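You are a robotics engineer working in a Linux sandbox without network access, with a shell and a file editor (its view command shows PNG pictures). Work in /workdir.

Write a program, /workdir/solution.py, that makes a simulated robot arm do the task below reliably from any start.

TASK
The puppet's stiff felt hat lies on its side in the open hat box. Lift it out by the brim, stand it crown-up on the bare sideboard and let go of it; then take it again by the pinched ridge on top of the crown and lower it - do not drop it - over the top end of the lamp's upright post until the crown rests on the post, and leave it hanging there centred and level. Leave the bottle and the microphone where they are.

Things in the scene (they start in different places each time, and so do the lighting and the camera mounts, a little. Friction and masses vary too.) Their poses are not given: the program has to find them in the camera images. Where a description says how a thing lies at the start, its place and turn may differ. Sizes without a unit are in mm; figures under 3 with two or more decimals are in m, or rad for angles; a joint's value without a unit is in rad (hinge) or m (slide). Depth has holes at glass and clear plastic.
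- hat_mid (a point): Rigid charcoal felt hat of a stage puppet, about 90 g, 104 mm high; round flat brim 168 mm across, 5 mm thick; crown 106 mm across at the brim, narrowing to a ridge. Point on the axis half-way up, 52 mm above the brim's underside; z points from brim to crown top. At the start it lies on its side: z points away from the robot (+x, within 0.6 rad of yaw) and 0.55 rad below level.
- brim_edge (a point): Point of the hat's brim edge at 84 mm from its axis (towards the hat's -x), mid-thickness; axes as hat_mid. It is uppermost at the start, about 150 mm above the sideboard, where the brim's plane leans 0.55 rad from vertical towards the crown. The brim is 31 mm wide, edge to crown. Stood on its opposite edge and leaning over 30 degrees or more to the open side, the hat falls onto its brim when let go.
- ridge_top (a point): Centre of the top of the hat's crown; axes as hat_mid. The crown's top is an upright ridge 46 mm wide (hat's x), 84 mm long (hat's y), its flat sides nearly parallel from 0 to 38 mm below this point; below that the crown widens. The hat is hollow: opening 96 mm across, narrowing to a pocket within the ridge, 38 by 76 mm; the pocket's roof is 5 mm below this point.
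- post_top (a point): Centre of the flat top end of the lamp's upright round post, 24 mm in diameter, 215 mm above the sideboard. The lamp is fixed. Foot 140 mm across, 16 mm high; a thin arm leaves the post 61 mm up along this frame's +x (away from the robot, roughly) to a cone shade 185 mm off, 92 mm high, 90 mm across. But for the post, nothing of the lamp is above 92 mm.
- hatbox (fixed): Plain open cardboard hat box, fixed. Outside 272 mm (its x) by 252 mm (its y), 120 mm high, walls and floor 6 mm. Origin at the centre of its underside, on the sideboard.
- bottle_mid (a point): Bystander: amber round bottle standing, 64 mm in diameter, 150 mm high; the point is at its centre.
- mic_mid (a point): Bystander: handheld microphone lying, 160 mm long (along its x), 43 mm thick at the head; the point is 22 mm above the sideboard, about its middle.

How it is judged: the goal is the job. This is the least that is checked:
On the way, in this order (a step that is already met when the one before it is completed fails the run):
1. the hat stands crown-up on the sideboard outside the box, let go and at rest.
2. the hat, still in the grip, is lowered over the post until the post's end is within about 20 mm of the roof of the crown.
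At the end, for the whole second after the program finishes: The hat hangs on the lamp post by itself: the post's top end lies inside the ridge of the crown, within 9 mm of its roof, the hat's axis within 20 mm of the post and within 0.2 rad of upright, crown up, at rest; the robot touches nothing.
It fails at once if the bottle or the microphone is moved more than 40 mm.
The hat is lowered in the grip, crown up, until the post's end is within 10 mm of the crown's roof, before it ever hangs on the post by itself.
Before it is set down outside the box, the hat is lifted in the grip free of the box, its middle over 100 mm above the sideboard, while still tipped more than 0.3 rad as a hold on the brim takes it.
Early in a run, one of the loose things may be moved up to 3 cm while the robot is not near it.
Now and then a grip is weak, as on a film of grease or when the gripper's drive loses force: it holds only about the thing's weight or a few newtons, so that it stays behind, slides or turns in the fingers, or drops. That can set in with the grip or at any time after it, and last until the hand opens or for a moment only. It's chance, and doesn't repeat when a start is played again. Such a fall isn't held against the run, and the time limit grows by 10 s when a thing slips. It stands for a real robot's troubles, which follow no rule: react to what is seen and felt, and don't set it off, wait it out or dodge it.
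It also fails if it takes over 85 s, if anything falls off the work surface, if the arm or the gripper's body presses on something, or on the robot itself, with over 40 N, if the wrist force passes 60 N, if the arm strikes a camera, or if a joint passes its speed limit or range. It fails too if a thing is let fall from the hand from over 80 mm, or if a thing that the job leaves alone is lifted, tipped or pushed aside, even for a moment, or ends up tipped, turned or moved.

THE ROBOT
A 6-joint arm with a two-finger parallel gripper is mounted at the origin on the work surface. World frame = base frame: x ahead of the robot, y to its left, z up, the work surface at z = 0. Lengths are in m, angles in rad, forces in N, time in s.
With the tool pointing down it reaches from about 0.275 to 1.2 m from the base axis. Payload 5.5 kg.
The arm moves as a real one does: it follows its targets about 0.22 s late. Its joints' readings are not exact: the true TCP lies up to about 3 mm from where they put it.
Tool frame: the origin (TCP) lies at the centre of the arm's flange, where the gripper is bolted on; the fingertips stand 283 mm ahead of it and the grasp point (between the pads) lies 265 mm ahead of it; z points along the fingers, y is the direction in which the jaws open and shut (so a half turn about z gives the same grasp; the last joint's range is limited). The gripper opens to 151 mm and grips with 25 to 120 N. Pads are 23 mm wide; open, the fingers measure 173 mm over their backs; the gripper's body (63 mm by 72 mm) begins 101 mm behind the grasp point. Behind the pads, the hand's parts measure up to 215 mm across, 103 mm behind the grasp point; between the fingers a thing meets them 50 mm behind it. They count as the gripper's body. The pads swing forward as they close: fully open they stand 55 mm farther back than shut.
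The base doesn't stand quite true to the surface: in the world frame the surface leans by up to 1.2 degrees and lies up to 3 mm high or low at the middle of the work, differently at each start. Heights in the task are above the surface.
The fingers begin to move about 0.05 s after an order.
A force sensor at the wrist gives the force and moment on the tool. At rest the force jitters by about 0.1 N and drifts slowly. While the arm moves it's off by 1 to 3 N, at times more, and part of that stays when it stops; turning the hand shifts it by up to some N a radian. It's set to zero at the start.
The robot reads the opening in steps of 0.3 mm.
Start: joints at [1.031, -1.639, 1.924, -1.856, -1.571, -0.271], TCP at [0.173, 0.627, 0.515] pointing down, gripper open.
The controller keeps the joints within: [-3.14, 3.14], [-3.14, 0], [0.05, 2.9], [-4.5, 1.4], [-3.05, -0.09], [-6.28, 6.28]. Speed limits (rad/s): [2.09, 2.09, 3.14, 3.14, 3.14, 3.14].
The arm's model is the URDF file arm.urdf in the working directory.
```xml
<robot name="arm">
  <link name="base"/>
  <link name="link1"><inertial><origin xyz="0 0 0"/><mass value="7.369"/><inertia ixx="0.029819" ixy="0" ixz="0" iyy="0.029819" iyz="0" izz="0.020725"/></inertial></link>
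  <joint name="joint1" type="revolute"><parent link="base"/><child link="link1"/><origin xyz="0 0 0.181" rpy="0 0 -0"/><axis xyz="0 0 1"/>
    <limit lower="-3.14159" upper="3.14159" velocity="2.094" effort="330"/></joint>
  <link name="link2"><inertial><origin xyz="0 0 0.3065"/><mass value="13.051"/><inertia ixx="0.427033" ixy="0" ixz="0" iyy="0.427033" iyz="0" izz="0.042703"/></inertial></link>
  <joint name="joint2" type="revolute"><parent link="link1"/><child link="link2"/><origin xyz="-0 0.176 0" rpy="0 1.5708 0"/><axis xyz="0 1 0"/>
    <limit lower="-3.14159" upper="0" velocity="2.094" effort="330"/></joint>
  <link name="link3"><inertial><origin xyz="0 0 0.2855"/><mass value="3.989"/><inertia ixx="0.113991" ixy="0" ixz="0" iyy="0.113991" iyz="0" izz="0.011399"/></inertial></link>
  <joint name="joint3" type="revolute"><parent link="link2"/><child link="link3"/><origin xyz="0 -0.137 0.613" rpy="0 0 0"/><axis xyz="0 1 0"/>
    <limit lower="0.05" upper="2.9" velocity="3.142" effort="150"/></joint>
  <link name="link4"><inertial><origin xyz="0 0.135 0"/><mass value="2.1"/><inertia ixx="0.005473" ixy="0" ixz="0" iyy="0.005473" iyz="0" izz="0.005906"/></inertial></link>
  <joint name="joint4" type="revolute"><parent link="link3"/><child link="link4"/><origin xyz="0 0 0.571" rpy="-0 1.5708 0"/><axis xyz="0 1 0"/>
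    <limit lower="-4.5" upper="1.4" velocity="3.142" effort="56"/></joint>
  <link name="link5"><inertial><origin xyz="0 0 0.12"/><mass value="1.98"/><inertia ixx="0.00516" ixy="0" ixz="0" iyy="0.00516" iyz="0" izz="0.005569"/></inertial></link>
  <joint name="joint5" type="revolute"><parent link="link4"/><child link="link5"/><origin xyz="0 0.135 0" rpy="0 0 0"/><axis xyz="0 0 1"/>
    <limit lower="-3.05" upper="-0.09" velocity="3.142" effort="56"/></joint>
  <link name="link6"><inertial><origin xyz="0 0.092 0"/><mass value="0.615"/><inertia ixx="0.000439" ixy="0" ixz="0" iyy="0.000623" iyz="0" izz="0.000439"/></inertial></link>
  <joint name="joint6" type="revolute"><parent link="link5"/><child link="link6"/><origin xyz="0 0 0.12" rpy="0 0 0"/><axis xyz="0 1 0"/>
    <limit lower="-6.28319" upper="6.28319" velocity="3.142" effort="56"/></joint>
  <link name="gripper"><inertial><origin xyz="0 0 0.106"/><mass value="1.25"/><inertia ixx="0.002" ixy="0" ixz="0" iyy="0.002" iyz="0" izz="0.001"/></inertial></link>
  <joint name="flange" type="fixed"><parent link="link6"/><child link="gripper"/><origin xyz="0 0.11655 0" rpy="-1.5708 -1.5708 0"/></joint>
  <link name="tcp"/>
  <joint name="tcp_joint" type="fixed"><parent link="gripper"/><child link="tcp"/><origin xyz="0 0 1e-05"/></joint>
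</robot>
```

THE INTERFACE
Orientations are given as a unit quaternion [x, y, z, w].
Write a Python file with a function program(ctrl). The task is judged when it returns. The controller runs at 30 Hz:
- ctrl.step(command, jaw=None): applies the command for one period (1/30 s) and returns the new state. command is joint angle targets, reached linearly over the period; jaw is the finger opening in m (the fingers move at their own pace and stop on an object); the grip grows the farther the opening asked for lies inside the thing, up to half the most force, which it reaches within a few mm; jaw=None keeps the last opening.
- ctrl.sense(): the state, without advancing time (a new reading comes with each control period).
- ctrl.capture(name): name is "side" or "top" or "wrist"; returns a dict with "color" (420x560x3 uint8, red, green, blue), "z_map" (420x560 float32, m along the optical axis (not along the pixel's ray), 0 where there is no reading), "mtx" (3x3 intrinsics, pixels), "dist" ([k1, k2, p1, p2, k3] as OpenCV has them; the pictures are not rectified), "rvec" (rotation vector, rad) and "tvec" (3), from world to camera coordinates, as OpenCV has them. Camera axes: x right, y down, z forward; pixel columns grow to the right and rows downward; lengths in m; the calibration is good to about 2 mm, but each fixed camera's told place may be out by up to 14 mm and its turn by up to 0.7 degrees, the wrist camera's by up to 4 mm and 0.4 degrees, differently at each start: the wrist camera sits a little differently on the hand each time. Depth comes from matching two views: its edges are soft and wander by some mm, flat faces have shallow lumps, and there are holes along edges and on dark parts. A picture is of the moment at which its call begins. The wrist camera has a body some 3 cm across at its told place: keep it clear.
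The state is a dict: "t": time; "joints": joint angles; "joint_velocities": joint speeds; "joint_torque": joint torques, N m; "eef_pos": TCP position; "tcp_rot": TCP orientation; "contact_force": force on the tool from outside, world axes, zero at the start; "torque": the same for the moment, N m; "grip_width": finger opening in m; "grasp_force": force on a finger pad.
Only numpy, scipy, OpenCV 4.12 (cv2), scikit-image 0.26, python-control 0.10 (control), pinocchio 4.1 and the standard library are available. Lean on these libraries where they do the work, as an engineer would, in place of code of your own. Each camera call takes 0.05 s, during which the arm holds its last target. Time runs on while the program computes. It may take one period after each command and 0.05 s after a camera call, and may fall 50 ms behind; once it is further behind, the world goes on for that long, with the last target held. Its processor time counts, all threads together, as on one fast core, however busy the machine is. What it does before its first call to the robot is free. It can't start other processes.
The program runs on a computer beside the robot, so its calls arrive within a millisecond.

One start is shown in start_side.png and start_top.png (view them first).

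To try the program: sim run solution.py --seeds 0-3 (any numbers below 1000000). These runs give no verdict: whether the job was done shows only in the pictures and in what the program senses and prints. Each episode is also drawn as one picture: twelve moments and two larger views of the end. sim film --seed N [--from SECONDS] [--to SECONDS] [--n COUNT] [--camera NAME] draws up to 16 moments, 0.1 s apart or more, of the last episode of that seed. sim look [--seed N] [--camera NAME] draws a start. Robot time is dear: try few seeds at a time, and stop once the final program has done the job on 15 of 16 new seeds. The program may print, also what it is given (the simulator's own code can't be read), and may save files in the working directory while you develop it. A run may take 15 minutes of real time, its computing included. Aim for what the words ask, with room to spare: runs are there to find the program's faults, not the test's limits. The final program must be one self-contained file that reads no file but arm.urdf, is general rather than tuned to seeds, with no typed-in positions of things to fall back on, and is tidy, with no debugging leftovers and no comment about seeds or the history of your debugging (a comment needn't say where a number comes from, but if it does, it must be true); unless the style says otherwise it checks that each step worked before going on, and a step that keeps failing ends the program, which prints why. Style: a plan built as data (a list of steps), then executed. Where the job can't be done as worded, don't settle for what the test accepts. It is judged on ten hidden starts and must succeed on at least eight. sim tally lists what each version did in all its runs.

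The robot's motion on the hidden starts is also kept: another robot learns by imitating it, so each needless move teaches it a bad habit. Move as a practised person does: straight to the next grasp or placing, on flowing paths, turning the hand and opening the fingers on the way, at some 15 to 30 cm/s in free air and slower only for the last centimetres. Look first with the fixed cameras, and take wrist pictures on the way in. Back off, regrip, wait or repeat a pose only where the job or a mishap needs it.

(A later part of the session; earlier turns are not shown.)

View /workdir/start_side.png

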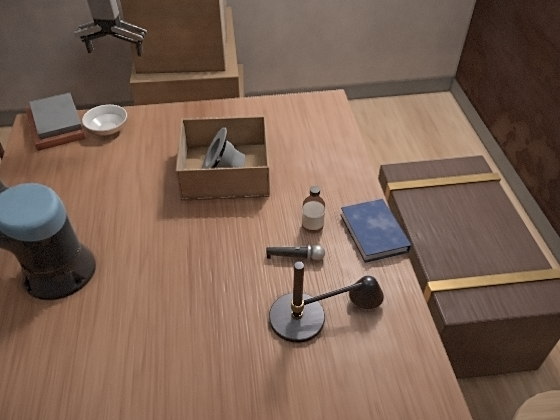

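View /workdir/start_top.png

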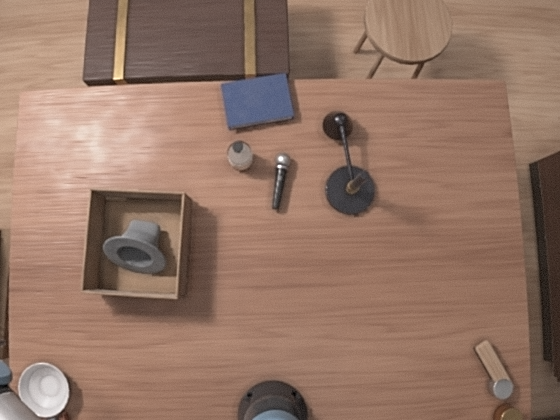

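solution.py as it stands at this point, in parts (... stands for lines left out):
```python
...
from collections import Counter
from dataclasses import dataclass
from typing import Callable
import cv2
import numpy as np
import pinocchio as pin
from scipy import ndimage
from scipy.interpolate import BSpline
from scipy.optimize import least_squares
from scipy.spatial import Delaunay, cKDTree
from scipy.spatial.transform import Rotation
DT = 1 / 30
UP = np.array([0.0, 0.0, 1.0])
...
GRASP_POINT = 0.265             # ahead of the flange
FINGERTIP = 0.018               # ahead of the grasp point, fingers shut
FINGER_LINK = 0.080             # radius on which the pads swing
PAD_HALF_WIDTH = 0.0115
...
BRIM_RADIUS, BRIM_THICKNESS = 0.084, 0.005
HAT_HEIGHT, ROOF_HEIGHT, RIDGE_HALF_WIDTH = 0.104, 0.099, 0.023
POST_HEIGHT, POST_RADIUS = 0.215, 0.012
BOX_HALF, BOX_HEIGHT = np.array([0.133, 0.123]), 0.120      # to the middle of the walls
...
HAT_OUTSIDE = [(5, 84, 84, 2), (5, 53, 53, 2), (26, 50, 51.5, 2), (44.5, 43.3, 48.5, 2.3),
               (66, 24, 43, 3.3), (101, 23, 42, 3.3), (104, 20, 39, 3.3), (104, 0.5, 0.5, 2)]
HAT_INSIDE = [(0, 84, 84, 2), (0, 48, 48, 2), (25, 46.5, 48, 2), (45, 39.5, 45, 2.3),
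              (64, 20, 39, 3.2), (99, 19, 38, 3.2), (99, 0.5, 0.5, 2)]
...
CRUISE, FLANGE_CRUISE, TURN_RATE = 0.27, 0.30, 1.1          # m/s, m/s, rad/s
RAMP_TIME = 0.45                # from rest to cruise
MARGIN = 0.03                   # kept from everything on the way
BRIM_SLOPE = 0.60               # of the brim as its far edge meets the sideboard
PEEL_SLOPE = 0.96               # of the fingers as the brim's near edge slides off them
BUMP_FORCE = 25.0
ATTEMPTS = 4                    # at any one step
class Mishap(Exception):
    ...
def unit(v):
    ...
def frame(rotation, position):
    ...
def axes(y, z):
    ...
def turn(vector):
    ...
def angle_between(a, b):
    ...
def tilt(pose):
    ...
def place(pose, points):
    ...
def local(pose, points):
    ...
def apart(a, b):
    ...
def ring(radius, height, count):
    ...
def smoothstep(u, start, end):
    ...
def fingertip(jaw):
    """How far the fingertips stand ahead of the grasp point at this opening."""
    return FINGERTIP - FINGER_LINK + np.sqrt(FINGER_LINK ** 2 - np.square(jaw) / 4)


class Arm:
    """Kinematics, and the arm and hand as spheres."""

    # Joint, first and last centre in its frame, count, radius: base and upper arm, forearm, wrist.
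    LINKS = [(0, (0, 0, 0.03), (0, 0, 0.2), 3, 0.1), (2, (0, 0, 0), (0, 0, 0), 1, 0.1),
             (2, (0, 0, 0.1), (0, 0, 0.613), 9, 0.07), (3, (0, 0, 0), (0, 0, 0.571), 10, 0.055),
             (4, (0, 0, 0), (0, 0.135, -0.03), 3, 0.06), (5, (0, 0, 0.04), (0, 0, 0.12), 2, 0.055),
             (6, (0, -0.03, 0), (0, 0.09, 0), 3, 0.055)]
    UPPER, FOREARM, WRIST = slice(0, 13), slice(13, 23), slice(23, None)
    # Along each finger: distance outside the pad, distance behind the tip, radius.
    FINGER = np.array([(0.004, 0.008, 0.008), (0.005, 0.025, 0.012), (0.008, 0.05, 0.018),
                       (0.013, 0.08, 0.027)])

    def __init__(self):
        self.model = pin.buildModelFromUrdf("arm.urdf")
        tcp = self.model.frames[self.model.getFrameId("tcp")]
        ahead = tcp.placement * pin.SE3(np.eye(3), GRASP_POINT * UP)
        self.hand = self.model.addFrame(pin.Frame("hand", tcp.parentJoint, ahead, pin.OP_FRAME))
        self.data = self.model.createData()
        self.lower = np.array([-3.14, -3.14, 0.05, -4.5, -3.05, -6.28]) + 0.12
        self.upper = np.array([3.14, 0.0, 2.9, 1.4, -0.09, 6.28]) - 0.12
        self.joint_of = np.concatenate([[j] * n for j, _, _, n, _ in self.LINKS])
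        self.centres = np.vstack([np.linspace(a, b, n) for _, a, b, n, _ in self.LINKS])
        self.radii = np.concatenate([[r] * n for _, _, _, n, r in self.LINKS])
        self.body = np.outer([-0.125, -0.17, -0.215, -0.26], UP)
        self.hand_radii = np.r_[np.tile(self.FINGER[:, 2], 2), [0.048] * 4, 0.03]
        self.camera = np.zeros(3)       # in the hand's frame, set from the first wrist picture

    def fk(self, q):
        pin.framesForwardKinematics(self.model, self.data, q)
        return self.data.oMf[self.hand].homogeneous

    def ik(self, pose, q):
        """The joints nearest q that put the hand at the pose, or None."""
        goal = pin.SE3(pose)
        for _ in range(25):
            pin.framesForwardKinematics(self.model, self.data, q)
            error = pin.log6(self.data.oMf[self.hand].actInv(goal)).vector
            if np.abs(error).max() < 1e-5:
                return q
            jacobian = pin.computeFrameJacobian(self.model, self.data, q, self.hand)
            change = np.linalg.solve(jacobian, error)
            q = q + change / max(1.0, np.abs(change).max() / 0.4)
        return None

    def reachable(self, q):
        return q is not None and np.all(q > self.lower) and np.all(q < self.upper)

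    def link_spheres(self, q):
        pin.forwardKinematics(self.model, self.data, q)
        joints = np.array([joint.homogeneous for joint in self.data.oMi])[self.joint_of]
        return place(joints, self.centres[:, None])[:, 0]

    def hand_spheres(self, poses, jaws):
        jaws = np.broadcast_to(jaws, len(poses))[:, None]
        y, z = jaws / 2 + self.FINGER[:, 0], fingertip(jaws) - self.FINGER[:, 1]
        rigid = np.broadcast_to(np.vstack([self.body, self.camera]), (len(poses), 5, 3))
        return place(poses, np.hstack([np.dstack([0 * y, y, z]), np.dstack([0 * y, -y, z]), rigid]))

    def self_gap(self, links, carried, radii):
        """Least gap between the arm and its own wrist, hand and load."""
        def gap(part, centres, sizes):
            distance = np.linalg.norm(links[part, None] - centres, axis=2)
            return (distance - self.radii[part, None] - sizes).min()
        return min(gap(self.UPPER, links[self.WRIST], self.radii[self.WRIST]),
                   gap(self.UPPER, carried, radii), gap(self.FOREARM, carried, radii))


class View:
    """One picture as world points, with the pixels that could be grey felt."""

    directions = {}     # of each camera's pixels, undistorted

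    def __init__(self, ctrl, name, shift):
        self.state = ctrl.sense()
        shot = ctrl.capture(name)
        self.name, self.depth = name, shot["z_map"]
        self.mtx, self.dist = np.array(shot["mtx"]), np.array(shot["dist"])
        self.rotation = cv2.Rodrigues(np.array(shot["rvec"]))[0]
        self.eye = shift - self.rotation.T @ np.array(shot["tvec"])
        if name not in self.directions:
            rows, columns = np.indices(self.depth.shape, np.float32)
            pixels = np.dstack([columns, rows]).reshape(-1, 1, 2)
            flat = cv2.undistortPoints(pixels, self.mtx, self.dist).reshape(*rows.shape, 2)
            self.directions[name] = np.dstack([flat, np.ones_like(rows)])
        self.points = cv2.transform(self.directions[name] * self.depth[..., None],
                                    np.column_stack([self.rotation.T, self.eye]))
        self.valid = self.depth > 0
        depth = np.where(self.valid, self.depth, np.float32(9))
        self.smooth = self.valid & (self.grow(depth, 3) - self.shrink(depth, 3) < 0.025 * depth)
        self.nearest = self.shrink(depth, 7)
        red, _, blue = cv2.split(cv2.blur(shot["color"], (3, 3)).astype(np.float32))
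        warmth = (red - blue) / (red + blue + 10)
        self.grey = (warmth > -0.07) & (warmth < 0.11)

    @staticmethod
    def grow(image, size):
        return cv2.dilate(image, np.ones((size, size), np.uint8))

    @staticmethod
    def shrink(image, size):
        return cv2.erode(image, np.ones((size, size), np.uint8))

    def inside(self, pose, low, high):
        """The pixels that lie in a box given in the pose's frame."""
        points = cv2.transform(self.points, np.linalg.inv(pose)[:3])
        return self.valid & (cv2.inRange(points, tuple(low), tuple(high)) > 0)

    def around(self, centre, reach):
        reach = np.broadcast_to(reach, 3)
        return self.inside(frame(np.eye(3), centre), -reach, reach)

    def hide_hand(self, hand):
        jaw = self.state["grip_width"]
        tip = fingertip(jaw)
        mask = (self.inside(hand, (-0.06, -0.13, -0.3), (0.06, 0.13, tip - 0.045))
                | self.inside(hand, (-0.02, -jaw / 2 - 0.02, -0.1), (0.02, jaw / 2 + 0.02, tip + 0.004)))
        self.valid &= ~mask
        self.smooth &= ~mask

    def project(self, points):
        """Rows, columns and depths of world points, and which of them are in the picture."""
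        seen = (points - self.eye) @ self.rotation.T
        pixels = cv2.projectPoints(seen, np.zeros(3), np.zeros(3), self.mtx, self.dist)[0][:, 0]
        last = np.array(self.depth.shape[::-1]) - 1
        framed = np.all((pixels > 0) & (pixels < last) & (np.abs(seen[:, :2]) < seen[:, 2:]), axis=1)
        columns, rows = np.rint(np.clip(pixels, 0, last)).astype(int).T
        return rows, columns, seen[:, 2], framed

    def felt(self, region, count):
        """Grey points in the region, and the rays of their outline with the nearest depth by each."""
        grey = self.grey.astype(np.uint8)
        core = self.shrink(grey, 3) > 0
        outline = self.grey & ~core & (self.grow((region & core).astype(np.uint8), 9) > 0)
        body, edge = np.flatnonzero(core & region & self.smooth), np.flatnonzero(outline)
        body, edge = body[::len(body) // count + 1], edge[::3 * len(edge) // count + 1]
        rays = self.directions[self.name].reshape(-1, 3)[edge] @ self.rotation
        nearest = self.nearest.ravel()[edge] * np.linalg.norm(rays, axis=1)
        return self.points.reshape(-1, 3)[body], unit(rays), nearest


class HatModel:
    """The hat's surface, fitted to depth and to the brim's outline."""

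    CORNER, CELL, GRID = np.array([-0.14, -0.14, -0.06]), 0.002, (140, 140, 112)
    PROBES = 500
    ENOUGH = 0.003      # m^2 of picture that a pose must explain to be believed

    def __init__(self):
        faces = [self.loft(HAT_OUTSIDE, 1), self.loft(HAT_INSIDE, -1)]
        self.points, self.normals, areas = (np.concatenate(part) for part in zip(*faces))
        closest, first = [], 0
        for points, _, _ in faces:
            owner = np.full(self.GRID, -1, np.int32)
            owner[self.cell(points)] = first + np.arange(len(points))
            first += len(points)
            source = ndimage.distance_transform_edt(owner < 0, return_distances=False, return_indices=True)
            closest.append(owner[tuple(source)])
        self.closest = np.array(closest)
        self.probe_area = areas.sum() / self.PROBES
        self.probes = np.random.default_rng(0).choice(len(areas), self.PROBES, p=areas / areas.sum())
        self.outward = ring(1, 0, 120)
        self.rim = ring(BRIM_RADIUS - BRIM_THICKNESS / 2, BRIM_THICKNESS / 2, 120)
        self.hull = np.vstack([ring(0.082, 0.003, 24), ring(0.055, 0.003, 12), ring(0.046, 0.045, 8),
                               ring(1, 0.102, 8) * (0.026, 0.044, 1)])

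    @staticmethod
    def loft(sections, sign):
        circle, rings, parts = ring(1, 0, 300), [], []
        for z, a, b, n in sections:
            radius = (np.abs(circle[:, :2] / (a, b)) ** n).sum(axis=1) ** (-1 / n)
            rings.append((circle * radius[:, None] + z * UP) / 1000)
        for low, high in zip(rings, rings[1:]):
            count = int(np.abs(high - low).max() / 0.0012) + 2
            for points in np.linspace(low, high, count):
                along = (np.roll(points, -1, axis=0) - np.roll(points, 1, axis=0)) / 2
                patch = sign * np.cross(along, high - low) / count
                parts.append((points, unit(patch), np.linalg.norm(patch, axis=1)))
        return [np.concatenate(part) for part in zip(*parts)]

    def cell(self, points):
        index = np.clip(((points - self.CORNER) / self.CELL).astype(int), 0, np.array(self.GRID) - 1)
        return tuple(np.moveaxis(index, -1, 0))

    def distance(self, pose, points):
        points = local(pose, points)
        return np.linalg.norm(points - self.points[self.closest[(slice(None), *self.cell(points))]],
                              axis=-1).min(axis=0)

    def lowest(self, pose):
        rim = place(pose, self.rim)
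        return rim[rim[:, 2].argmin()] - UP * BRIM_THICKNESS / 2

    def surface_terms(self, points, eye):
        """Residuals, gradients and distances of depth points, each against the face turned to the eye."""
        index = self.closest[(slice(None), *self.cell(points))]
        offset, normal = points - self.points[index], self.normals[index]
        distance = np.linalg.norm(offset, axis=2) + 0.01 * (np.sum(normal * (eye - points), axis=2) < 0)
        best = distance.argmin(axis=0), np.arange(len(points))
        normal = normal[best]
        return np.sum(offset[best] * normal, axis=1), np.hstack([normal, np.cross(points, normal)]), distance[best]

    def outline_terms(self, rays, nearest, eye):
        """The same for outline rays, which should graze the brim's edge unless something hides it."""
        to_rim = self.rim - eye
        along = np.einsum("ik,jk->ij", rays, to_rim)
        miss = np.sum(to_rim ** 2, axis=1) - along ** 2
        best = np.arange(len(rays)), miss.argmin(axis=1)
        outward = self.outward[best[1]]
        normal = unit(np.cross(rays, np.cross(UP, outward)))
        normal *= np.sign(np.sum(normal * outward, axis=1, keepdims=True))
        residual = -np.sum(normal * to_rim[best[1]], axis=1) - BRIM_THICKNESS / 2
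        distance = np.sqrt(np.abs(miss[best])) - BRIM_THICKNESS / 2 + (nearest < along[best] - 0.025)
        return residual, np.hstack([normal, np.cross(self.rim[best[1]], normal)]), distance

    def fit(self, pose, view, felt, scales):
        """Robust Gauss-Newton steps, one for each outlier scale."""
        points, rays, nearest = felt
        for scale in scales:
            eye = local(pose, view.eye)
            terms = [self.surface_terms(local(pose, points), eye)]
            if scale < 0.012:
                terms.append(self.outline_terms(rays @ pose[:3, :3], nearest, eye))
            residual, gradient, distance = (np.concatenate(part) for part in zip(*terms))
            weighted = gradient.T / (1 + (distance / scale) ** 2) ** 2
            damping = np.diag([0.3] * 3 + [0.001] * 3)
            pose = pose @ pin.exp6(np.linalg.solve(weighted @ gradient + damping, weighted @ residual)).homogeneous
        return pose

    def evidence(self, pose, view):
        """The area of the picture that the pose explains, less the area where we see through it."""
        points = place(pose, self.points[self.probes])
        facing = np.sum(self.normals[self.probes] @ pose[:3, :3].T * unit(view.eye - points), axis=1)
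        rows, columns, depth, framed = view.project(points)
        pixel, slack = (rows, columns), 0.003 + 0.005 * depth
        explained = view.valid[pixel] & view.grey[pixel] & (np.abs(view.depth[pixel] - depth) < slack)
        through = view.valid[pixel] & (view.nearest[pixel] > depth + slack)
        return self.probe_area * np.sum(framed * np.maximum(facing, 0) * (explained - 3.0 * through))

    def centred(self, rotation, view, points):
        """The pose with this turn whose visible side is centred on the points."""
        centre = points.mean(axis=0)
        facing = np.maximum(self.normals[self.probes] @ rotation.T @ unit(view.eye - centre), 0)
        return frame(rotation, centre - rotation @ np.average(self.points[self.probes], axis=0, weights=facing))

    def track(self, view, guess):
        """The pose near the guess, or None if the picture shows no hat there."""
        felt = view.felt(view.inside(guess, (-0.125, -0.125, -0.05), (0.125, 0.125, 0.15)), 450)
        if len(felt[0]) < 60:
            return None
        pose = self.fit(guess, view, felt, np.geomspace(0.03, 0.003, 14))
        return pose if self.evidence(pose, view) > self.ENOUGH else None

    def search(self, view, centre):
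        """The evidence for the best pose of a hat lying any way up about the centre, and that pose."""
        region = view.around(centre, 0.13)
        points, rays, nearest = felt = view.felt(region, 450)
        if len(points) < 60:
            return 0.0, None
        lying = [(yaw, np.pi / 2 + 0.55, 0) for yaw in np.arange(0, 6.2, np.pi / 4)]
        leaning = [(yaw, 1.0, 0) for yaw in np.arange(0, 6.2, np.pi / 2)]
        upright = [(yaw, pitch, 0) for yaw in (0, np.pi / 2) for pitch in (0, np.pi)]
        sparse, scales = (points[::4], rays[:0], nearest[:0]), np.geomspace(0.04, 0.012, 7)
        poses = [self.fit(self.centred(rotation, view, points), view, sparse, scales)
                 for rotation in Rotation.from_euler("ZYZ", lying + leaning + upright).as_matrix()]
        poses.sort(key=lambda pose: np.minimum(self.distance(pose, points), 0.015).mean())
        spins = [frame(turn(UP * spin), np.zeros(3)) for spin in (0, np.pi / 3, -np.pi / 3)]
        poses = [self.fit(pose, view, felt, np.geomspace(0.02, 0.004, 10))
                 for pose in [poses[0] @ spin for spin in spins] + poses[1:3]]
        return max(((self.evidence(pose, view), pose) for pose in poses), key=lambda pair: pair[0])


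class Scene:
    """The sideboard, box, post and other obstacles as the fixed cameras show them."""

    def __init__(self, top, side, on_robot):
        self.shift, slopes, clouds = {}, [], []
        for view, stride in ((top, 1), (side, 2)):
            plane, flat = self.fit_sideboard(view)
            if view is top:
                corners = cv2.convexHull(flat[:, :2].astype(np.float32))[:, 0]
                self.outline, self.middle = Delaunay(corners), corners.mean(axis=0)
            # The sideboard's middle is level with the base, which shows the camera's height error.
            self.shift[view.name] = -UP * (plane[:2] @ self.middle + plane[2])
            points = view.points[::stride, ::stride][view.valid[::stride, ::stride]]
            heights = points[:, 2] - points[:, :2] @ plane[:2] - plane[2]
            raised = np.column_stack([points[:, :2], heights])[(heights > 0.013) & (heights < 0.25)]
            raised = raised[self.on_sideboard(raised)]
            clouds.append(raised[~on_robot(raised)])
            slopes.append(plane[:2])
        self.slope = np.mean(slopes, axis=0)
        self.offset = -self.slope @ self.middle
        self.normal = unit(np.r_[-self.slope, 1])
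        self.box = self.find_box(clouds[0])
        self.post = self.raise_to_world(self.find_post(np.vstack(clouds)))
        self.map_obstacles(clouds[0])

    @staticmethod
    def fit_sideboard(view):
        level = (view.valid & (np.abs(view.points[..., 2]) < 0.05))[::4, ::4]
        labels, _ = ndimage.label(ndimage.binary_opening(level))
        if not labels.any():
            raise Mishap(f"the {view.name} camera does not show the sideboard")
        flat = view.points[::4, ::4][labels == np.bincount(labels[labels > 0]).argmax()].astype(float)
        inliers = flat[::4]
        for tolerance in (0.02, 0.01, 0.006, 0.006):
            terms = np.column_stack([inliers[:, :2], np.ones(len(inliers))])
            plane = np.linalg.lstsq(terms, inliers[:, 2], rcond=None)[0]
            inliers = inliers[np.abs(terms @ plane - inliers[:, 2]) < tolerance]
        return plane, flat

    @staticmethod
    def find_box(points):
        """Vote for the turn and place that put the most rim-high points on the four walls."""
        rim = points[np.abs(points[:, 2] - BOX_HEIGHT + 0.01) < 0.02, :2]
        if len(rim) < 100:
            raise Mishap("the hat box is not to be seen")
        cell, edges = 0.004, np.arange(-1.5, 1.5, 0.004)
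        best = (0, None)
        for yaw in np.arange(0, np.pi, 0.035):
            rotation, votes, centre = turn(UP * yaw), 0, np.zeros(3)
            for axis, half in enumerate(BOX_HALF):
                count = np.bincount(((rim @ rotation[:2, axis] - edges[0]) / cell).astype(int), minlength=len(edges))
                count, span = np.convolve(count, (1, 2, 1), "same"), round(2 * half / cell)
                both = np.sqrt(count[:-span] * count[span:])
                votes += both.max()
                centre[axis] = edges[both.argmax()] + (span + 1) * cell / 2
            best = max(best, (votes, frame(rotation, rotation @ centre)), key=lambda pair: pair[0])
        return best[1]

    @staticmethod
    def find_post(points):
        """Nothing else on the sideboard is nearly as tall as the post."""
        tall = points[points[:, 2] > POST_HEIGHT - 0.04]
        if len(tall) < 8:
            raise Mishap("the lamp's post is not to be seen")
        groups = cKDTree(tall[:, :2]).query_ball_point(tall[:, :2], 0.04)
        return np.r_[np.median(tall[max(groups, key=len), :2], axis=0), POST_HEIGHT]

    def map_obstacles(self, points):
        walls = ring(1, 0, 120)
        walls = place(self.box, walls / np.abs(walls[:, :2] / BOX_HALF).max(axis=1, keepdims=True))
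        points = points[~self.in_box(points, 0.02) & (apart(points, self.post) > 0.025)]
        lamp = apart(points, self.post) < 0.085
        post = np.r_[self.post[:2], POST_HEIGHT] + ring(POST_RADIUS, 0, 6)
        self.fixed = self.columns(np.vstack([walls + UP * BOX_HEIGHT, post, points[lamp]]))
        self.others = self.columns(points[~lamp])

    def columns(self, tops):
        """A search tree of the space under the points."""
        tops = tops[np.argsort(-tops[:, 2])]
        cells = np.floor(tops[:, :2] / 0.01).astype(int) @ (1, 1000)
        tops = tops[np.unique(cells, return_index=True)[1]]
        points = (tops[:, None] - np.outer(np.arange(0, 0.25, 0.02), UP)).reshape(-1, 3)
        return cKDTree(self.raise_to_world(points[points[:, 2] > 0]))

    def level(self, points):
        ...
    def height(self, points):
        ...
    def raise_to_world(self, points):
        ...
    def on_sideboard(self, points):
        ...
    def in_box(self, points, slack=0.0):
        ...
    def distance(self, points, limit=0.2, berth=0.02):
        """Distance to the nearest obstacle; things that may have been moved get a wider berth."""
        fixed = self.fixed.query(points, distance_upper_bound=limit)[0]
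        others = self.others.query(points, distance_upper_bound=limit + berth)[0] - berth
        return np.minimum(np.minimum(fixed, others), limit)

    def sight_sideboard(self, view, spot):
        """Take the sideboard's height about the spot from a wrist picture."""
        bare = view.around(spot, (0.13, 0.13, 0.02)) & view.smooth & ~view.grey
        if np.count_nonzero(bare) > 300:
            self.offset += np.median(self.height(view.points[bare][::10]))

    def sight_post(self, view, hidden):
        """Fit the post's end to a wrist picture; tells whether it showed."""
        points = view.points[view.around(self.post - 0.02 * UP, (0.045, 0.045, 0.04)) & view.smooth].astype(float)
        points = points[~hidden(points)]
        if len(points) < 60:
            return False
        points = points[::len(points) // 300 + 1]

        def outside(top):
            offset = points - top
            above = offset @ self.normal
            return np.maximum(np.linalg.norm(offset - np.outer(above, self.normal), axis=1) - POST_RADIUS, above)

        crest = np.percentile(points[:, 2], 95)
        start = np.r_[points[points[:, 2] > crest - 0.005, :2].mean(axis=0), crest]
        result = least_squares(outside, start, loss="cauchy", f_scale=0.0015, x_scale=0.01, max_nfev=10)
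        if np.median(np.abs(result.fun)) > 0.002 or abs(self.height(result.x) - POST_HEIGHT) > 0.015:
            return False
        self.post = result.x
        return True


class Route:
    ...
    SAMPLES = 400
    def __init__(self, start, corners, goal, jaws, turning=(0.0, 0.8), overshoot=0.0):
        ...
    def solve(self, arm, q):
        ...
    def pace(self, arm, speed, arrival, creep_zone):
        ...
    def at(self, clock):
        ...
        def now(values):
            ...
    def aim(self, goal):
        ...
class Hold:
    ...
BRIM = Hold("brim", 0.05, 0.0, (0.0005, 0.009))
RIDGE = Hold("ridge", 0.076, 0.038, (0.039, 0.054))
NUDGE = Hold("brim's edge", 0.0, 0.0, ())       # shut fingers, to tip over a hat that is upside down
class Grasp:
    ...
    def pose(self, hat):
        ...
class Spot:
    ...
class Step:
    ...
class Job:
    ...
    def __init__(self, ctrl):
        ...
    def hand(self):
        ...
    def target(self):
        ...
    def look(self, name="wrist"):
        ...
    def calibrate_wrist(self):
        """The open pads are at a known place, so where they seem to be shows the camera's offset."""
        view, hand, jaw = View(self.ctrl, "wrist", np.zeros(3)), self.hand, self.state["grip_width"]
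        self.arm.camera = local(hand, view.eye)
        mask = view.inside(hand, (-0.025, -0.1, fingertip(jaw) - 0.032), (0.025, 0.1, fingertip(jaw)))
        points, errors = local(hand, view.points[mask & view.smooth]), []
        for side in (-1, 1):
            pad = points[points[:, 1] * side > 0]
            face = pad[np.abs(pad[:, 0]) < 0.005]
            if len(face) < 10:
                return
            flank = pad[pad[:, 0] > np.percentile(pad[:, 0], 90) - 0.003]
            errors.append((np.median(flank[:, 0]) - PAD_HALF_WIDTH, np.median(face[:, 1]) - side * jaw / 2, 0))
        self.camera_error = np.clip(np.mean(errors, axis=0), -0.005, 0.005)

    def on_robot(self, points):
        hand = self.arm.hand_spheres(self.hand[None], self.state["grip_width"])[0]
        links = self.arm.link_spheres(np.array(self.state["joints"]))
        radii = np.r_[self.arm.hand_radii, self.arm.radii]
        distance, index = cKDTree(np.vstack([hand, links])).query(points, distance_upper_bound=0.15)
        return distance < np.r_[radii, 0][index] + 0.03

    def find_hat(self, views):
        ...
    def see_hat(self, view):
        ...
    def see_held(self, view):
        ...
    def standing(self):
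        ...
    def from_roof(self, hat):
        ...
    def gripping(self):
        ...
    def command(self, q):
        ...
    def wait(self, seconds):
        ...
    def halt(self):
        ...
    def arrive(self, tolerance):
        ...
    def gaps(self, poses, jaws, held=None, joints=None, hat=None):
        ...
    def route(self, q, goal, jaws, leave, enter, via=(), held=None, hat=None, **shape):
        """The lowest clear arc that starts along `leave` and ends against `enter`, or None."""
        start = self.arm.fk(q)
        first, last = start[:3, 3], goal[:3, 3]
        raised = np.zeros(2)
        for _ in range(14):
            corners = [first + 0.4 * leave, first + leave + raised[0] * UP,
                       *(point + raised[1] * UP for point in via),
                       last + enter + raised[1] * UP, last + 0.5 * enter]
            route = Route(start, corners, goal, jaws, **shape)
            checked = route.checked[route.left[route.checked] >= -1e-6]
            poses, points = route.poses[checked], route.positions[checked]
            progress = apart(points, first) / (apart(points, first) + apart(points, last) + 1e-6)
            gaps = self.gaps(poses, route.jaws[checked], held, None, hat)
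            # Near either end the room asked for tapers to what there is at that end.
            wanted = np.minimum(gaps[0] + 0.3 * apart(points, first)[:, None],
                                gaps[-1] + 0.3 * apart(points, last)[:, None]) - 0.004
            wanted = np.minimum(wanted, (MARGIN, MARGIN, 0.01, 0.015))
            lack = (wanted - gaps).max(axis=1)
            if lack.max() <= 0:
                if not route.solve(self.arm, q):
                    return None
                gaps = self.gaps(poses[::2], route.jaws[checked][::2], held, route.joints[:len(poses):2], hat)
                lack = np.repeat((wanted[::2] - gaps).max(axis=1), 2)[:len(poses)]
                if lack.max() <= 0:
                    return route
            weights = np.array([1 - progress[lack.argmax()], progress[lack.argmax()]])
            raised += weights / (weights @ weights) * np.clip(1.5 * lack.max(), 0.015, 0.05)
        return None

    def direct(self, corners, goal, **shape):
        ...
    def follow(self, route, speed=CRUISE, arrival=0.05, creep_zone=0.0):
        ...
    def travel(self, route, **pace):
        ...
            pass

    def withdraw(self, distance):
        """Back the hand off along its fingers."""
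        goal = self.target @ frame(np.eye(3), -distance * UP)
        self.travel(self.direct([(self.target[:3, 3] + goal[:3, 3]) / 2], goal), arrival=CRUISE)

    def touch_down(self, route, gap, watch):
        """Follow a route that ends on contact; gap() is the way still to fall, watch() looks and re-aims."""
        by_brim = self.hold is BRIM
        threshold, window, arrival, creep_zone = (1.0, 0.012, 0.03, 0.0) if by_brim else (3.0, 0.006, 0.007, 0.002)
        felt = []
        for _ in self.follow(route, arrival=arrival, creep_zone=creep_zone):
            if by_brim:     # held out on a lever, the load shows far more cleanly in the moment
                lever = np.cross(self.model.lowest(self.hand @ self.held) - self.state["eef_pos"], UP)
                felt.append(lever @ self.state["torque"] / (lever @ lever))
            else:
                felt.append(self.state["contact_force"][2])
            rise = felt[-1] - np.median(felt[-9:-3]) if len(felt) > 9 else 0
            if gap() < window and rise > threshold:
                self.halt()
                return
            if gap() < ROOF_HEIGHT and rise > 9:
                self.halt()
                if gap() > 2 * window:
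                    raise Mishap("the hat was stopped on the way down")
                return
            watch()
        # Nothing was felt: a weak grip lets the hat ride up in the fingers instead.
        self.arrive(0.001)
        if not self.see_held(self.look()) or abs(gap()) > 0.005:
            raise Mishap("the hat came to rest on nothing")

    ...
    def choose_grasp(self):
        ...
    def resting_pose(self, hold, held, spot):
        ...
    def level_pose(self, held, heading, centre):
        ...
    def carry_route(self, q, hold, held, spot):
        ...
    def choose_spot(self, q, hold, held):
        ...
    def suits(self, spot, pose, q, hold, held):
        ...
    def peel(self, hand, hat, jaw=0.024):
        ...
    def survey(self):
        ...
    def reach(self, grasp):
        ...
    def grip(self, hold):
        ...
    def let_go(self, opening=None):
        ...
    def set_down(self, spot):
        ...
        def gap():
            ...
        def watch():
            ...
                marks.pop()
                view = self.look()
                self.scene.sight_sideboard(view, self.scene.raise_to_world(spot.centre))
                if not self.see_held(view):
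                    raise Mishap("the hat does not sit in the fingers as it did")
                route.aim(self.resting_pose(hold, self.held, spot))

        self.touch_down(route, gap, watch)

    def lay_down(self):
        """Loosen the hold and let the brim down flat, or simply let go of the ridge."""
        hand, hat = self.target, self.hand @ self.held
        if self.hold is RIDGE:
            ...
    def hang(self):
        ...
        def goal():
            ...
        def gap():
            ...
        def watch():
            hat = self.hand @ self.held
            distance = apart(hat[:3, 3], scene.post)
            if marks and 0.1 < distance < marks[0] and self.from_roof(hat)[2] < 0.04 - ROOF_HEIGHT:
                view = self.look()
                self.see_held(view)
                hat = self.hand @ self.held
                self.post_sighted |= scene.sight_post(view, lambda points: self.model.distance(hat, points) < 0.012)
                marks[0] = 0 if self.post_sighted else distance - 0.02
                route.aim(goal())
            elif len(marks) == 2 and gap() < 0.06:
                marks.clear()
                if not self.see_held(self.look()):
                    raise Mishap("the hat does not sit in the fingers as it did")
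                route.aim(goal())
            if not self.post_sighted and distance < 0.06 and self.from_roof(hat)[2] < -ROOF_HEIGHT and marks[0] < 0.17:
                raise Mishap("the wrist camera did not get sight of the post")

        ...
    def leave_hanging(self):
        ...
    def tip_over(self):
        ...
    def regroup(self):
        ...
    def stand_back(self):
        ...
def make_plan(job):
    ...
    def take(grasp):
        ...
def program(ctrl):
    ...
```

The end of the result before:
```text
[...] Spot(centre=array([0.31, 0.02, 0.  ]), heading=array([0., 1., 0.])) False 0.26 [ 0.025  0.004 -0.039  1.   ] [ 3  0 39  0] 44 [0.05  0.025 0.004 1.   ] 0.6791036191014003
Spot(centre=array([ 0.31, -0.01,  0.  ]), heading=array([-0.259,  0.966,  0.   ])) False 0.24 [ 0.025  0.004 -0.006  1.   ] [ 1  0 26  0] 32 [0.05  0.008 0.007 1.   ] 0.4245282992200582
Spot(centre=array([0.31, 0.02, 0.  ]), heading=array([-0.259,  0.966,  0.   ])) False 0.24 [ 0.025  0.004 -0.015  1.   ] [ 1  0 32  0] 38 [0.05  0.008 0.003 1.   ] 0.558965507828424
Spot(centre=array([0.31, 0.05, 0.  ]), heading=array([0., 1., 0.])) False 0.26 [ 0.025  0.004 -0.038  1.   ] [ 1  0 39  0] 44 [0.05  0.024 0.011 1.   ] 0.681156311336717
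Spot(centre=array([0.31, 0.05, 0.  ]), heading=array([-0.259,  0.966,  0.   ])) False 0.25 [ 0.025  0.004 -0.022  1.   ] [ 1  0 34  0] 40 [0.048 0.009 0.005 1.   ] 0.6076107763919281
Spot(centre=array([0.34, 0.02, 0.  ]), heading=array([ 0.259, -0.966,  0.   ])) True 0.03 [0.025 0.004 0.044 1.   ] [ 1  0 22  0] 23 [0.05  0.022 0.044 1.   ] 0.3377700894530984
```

```bash
cd /workdir; python3 - <<'E'
import re
s=open('solution.py').read()
def rep(a,b):
    global s
    assert s.count(a)==1,(s.count(a),a); s=s.replace(a,b)
rep('''        self.post = self.raise_to_world(self.find_post(np.vstack(clouds)))
''','''        self.post = self.mapped_post = self.raise_to_world(self.find_post(clouds))
''')
rep('''    def find_post(points):
        """Nothing else on the sideboard is nearly as tall as the post."""
        tall = points[points[:, 2] > POST_HEIGHT - 0.04]
        if len(tall) < 8:
            raise Mishap("the lamp's post is not to be seen")
        groups = cKDTree(tall[:, :2]).query_ball_point(tall[:, :2], 0.04)
        return np.r_[np.median(tall[max(groups, key=len), :2], axis=0), POST_HEIGHT]
''','''    def find_post(clouds):
        """Nothing else on the sideboard is nearly as tall as the post."""
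        for points in clouds:
            tall = points[points[:, 2] > POST_HEIGHT - 0.04, :2]
            group = max(cKDTree(tall).query_ball_point(tall, 0.03), key=len, default=[])
            if len(group) >= 8:
                return np.r_[np.median(tall[group], axis=0), POST_HEIGHT]
        raise Mishap("the lamp's post is not to be seen")
''')
rep("ring(POST_RADIUS, 0, 6)","ring(2 * POST_RADIUS, 0, 10)")
rep('''        """A search tree of the space under the points."""
        tops = tops[np.argsort(-tops[:, 2])]
        cells = np.floor(tops[:, :2] / 0.01).astype(int) @ (1, 1000)
        tops = tops[np.unique(cells, return_index=True)[1]]
''','''        """A search tree of the space under the points."""
''')
rep('''        points = points[~self.in_box(points, 0.02) & (apart(points, self.post) > 0.025)]
''','''        points = points[~self.in_box(points, 0.025) & (apart(points, self.post) > 0.025)]
        points = points[np.argsort(-points[:, 2])]
        cells = np.floor(points[:, :2] / 0.01).astype(int) @ (1, 1000)
        _, highest, count = np.unique(cells, return_index=True, return_counts=True)
        points = points[highest[count >= 3]]
''')
rep('''        fixed = self.fixed.query''','''        points = points + self.mapped_post - self.post      # a wrist sighting of the post trues the map
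        fixed = self.fixed.query''')
rep('''                lack = np.repeat(''','''                if np.any(gaps[:, 2] < wanted[::2, 2]):
                    return None
                lack = np.repeat(''')
rep('''        self.camera = np.zeros(3)       # in the hand's frame, set from the first wrist picture
''','''        self.camera = np.eye(4)         # in the hand's frame, set from the first wrist picture
''')
rep("np.vstack([self.body, self.camera])","np.vstack([self.body, self.camera[:3, 3]])")
rep("self.arm.camera = local(hand, view.eye)","self.arm.camera = np.linalg.inv(hand) @ frame(view.rotation.T, view.eye)")
rep('''    def on_robot(self''','''    def in_sight(self, point):
        x, y, z = local(self.hand @ self.arm.camera, point)
        return abs(x) < 0.62 * z and abs(y) < 0.45 * z

    def on_robot(self''')
rep('''0.1 < distance < marks[0] and self.from_roof(hat)[2] < 0.04 - ROOF_HEIGHT:''','''0.1 < distance < marks[0] and self.in_sight(scene.post):''')
open('solution.py','w').write(s)
E
cat > dev/rec.py <<'E'
import sys,pickle,time,importlib.util,numpy as np
spec=importlib.util.spec_from_file_location('solution','/workdir/solution.py'); S=importlib.util.module_from_spec(spec); sys.modules['solution']=S; spec.loader.exec_module(S)
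class Rec:
    def __init__(s,c): s.c=c; s.log=[]; s.pics=[]; s.notes=[]
    def sense(s): return s.c.sense()
    def step(s,q,jaw=None):
        st=s.c.step(q,jaw); s.log.append((np.array(q),jaw,st)); return st
    def capture(s,n):
        st=s.c.sense(); p=s.c.capture(n); s.pics.append((n,st,p)); return p
def wrap(cls,name,fmt):
    f=getattr(cls,name)
    def g(self,*a,**k):
        r=f(self,*a,**k); print('      ',name,fmt(self,r,*a)); return r
    setattr(cls,name,g)
np.set_printoptions(precision=3,suppress=True,linewidth=200)
def mm(x): return np.round(np.array(x)*1000,1)
wrap(S.Job,'see_hat',lambda j,r,v:('%.2f'%v.state['t'],r,mm(j.hat[:3,3]),j.hat[:3,2],'h',mm(j.scene.height(j.hat[:3,3]))))
wrap(S.Job,'see_held',lambda j,r,v:('%.2f'%v.state['t'],r,mm(j.held[:3,3]),j.held[:3,2]))
wrap(S.Scene,'sight_post',lambda s,r,v,h:('%.2f'%v.state['t'],r,mm(s.post),'shift',mm(s.post-s.mapped_post),'h',mm(s.height(s.post))))
wrap(S.Job,'touch_down',lambda j,r,route,gap,w:('%.2f'%j.state['t'],'gap',mm(gap()),j.state['contact_force']))
wrap(S.Job,'grip',lambda j,r,h:(mm(j.state['grip_width']),j.state['grasp_force'],j.state['contact_force']))
wrap(S.Job,'find_hat',lambda j,r,v:None if r is None else(mm(r[:3,3]),r[:3,2]))
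def program(ctrl,R=Rec):
    r=R(ctrl)
    try: S.program(r)
    finally:
        k='%.6f'%abs(r.pics[0][2]['tvec'][0]); print('KEY',k)
        pickle.dump((r.log,r.pics[:36]),open('/workdir/data/run_%s.pkl'%k,'wb'))
E
cat > dev/go.sh <<'E'
#!/bin/bash
sim run ${2:-dev/rec.py} --seeds $1 | awk '/^seed [0-9]+:/{s=$2; sub(":","",s)} /KEY/{system("mv data/run_"$2".pkl data/r"s".pkl"); next} {print}' | sed 's/array//g; s/np.float64//g'
E
chmod +x dev/go.sh; OMP_NUM_THREADS=1 python3 dev/offline.py | cut -c1-20,130-250 | tail -8; dev/go.sh 2
```

```text
14 0.11 0.04 0.02 hapot [ 0.4  -0.01] 60 L 0.61 T 3.8 zmax 0.34 [-1.446 -1.821  2.559 -1.447 -1.049 -4.308]
15 0.11 0.04 0.03 hapot [ 0.4  -0.01] 60 L 0.73 T 4.7 zmax 0.35 [-1.441 -1.816  2.557 -1.452 -1.045 -4.304]
16 0.10 0.03 0.02 hapot [ 0.46 -0.01] -75 L 0.75 T 4.8 zmax 0.36 [ 0.397 -1.528  2.494 -2.342 -2.528  0.236]
17 0.10 0.04 0.02 hat [0.4  0.05] -60 L 0.64 T 4.0 zmax 0.34 [ 0.612 -1.636  2.634 -2.44  -2.536  0.155]
18 0.13 0.04 0.02 hapot [ 0.4  -0.01] 60 L 0.63 T 3.8 zmax 0.34 [-1.441 -1.806  2.562 -1.468 -1.045 -4.304]
19 0.12 0.04 0.03 hapot [0.49 0.11] -60 L 0.75 T 4.8 zmax 0.35 [ 0.606 -1.465  2.455 -2.441 -2.537  0.146]
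20 0.10 0.04 0.02 hat [0.43 0.14] 75 L 0.73 T 4.0 zmax 0.34 [-1.018 -1.802  2.567 -1.549 -0.927 -4.173]
21 0.11 0.32 0.03 hat [0.34 0.02] -75 L 0.66 T 4.0 zmax 0.34 [ 0.585 -1.676  2.55  -2.01  -2.47   0.536]
seed 2: ran (19.3 s, 0.13 s of it while the program computed)
  peaks (forces smoothed over 0.04 s; joint_speed as a share of its limit): {'wrist_N': 14.66, 'joint_speed': 0.5}
  printed:
      0.0 s  look the scene over
           find_hat (([473.9, 292.7,  85. ]), ([ 0.836, -0.178, -0.518]))
      0.1 s  reach for the brim
           see_hat ('2.13', True, ([462.5, 290.7,  83.7]), ([ 0.839, -0.185, -0.512]), 'h', (79.1))
           see_hat ('3.15', True, ([463.6, 291.4,  84.3]), ([ 0.831, -0.172, -0.528]), 'h', (79.7))
      4.1 s  grip the brim
           grip ((2.1), 45.69441855695466, ([-0.526, -0.527,  5.904]))
      4.5 s  carry the hat to the bare sideboard
           see_held ('8.17', True, ([ 0.5, -1.3, 79.6]), ([-0.003,  1.   ,  0.005]))
           touch_down ('8.92', 'gap', (-1.8), ([-0.991, -0.767,  2.395]))
      8.9 s  stand the hat and let go
           see_hat ('10.25', True, ([433.3,  -7.2,   0.7]), ([-0.003, -0.013,  1.   ]), 'h', (0.5))
     10.2 s  reach for the ridge
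           see_hat ('11.53', True, ([433.9,  -5.5,   0.4]), ([-0.008, -0.016,  1.   ]), 'h', (0.1))
     12.6 s  grip the ridge
           grip ((44.4), 60.06727866953132, ([-4.463,  2.218, 13.958]))
     12.9 s  lower the hat over the post
           see_held ('14.58', True, ([ 0.4,  0.8, 89.9]), ([ 0.003,  0.001, -1.   ]))
           sight_post ('14.58', True, ([ 537. , -279.7,  211.2]), 'shift', ([-7.1, -6.8,  0.8]), 'h', (214.8))
           see_held ('15.70', True, ([ 0.3,  1. , 90.1]), ([ 0.001,  0.001, -1.   ]))
           touch_down ('16.88', 'gap', (0.9), ([-1.836,  1.611,  6.154]))
     16.9 s  leave the hat hanging
           see_hat ('17.95', True, ([ 537.9, -277.9,  112.9]), ([-0.008, -0.017,  1.   ]), 'h', (116.4))
    The hat hangs on the post, 0.1 mm off centre, tilted 0.019 rad, its roof 0.7 mm above the post's end.
seed 2 drawn, picture: /workdir/pics/film_24_2.png
1 run
```

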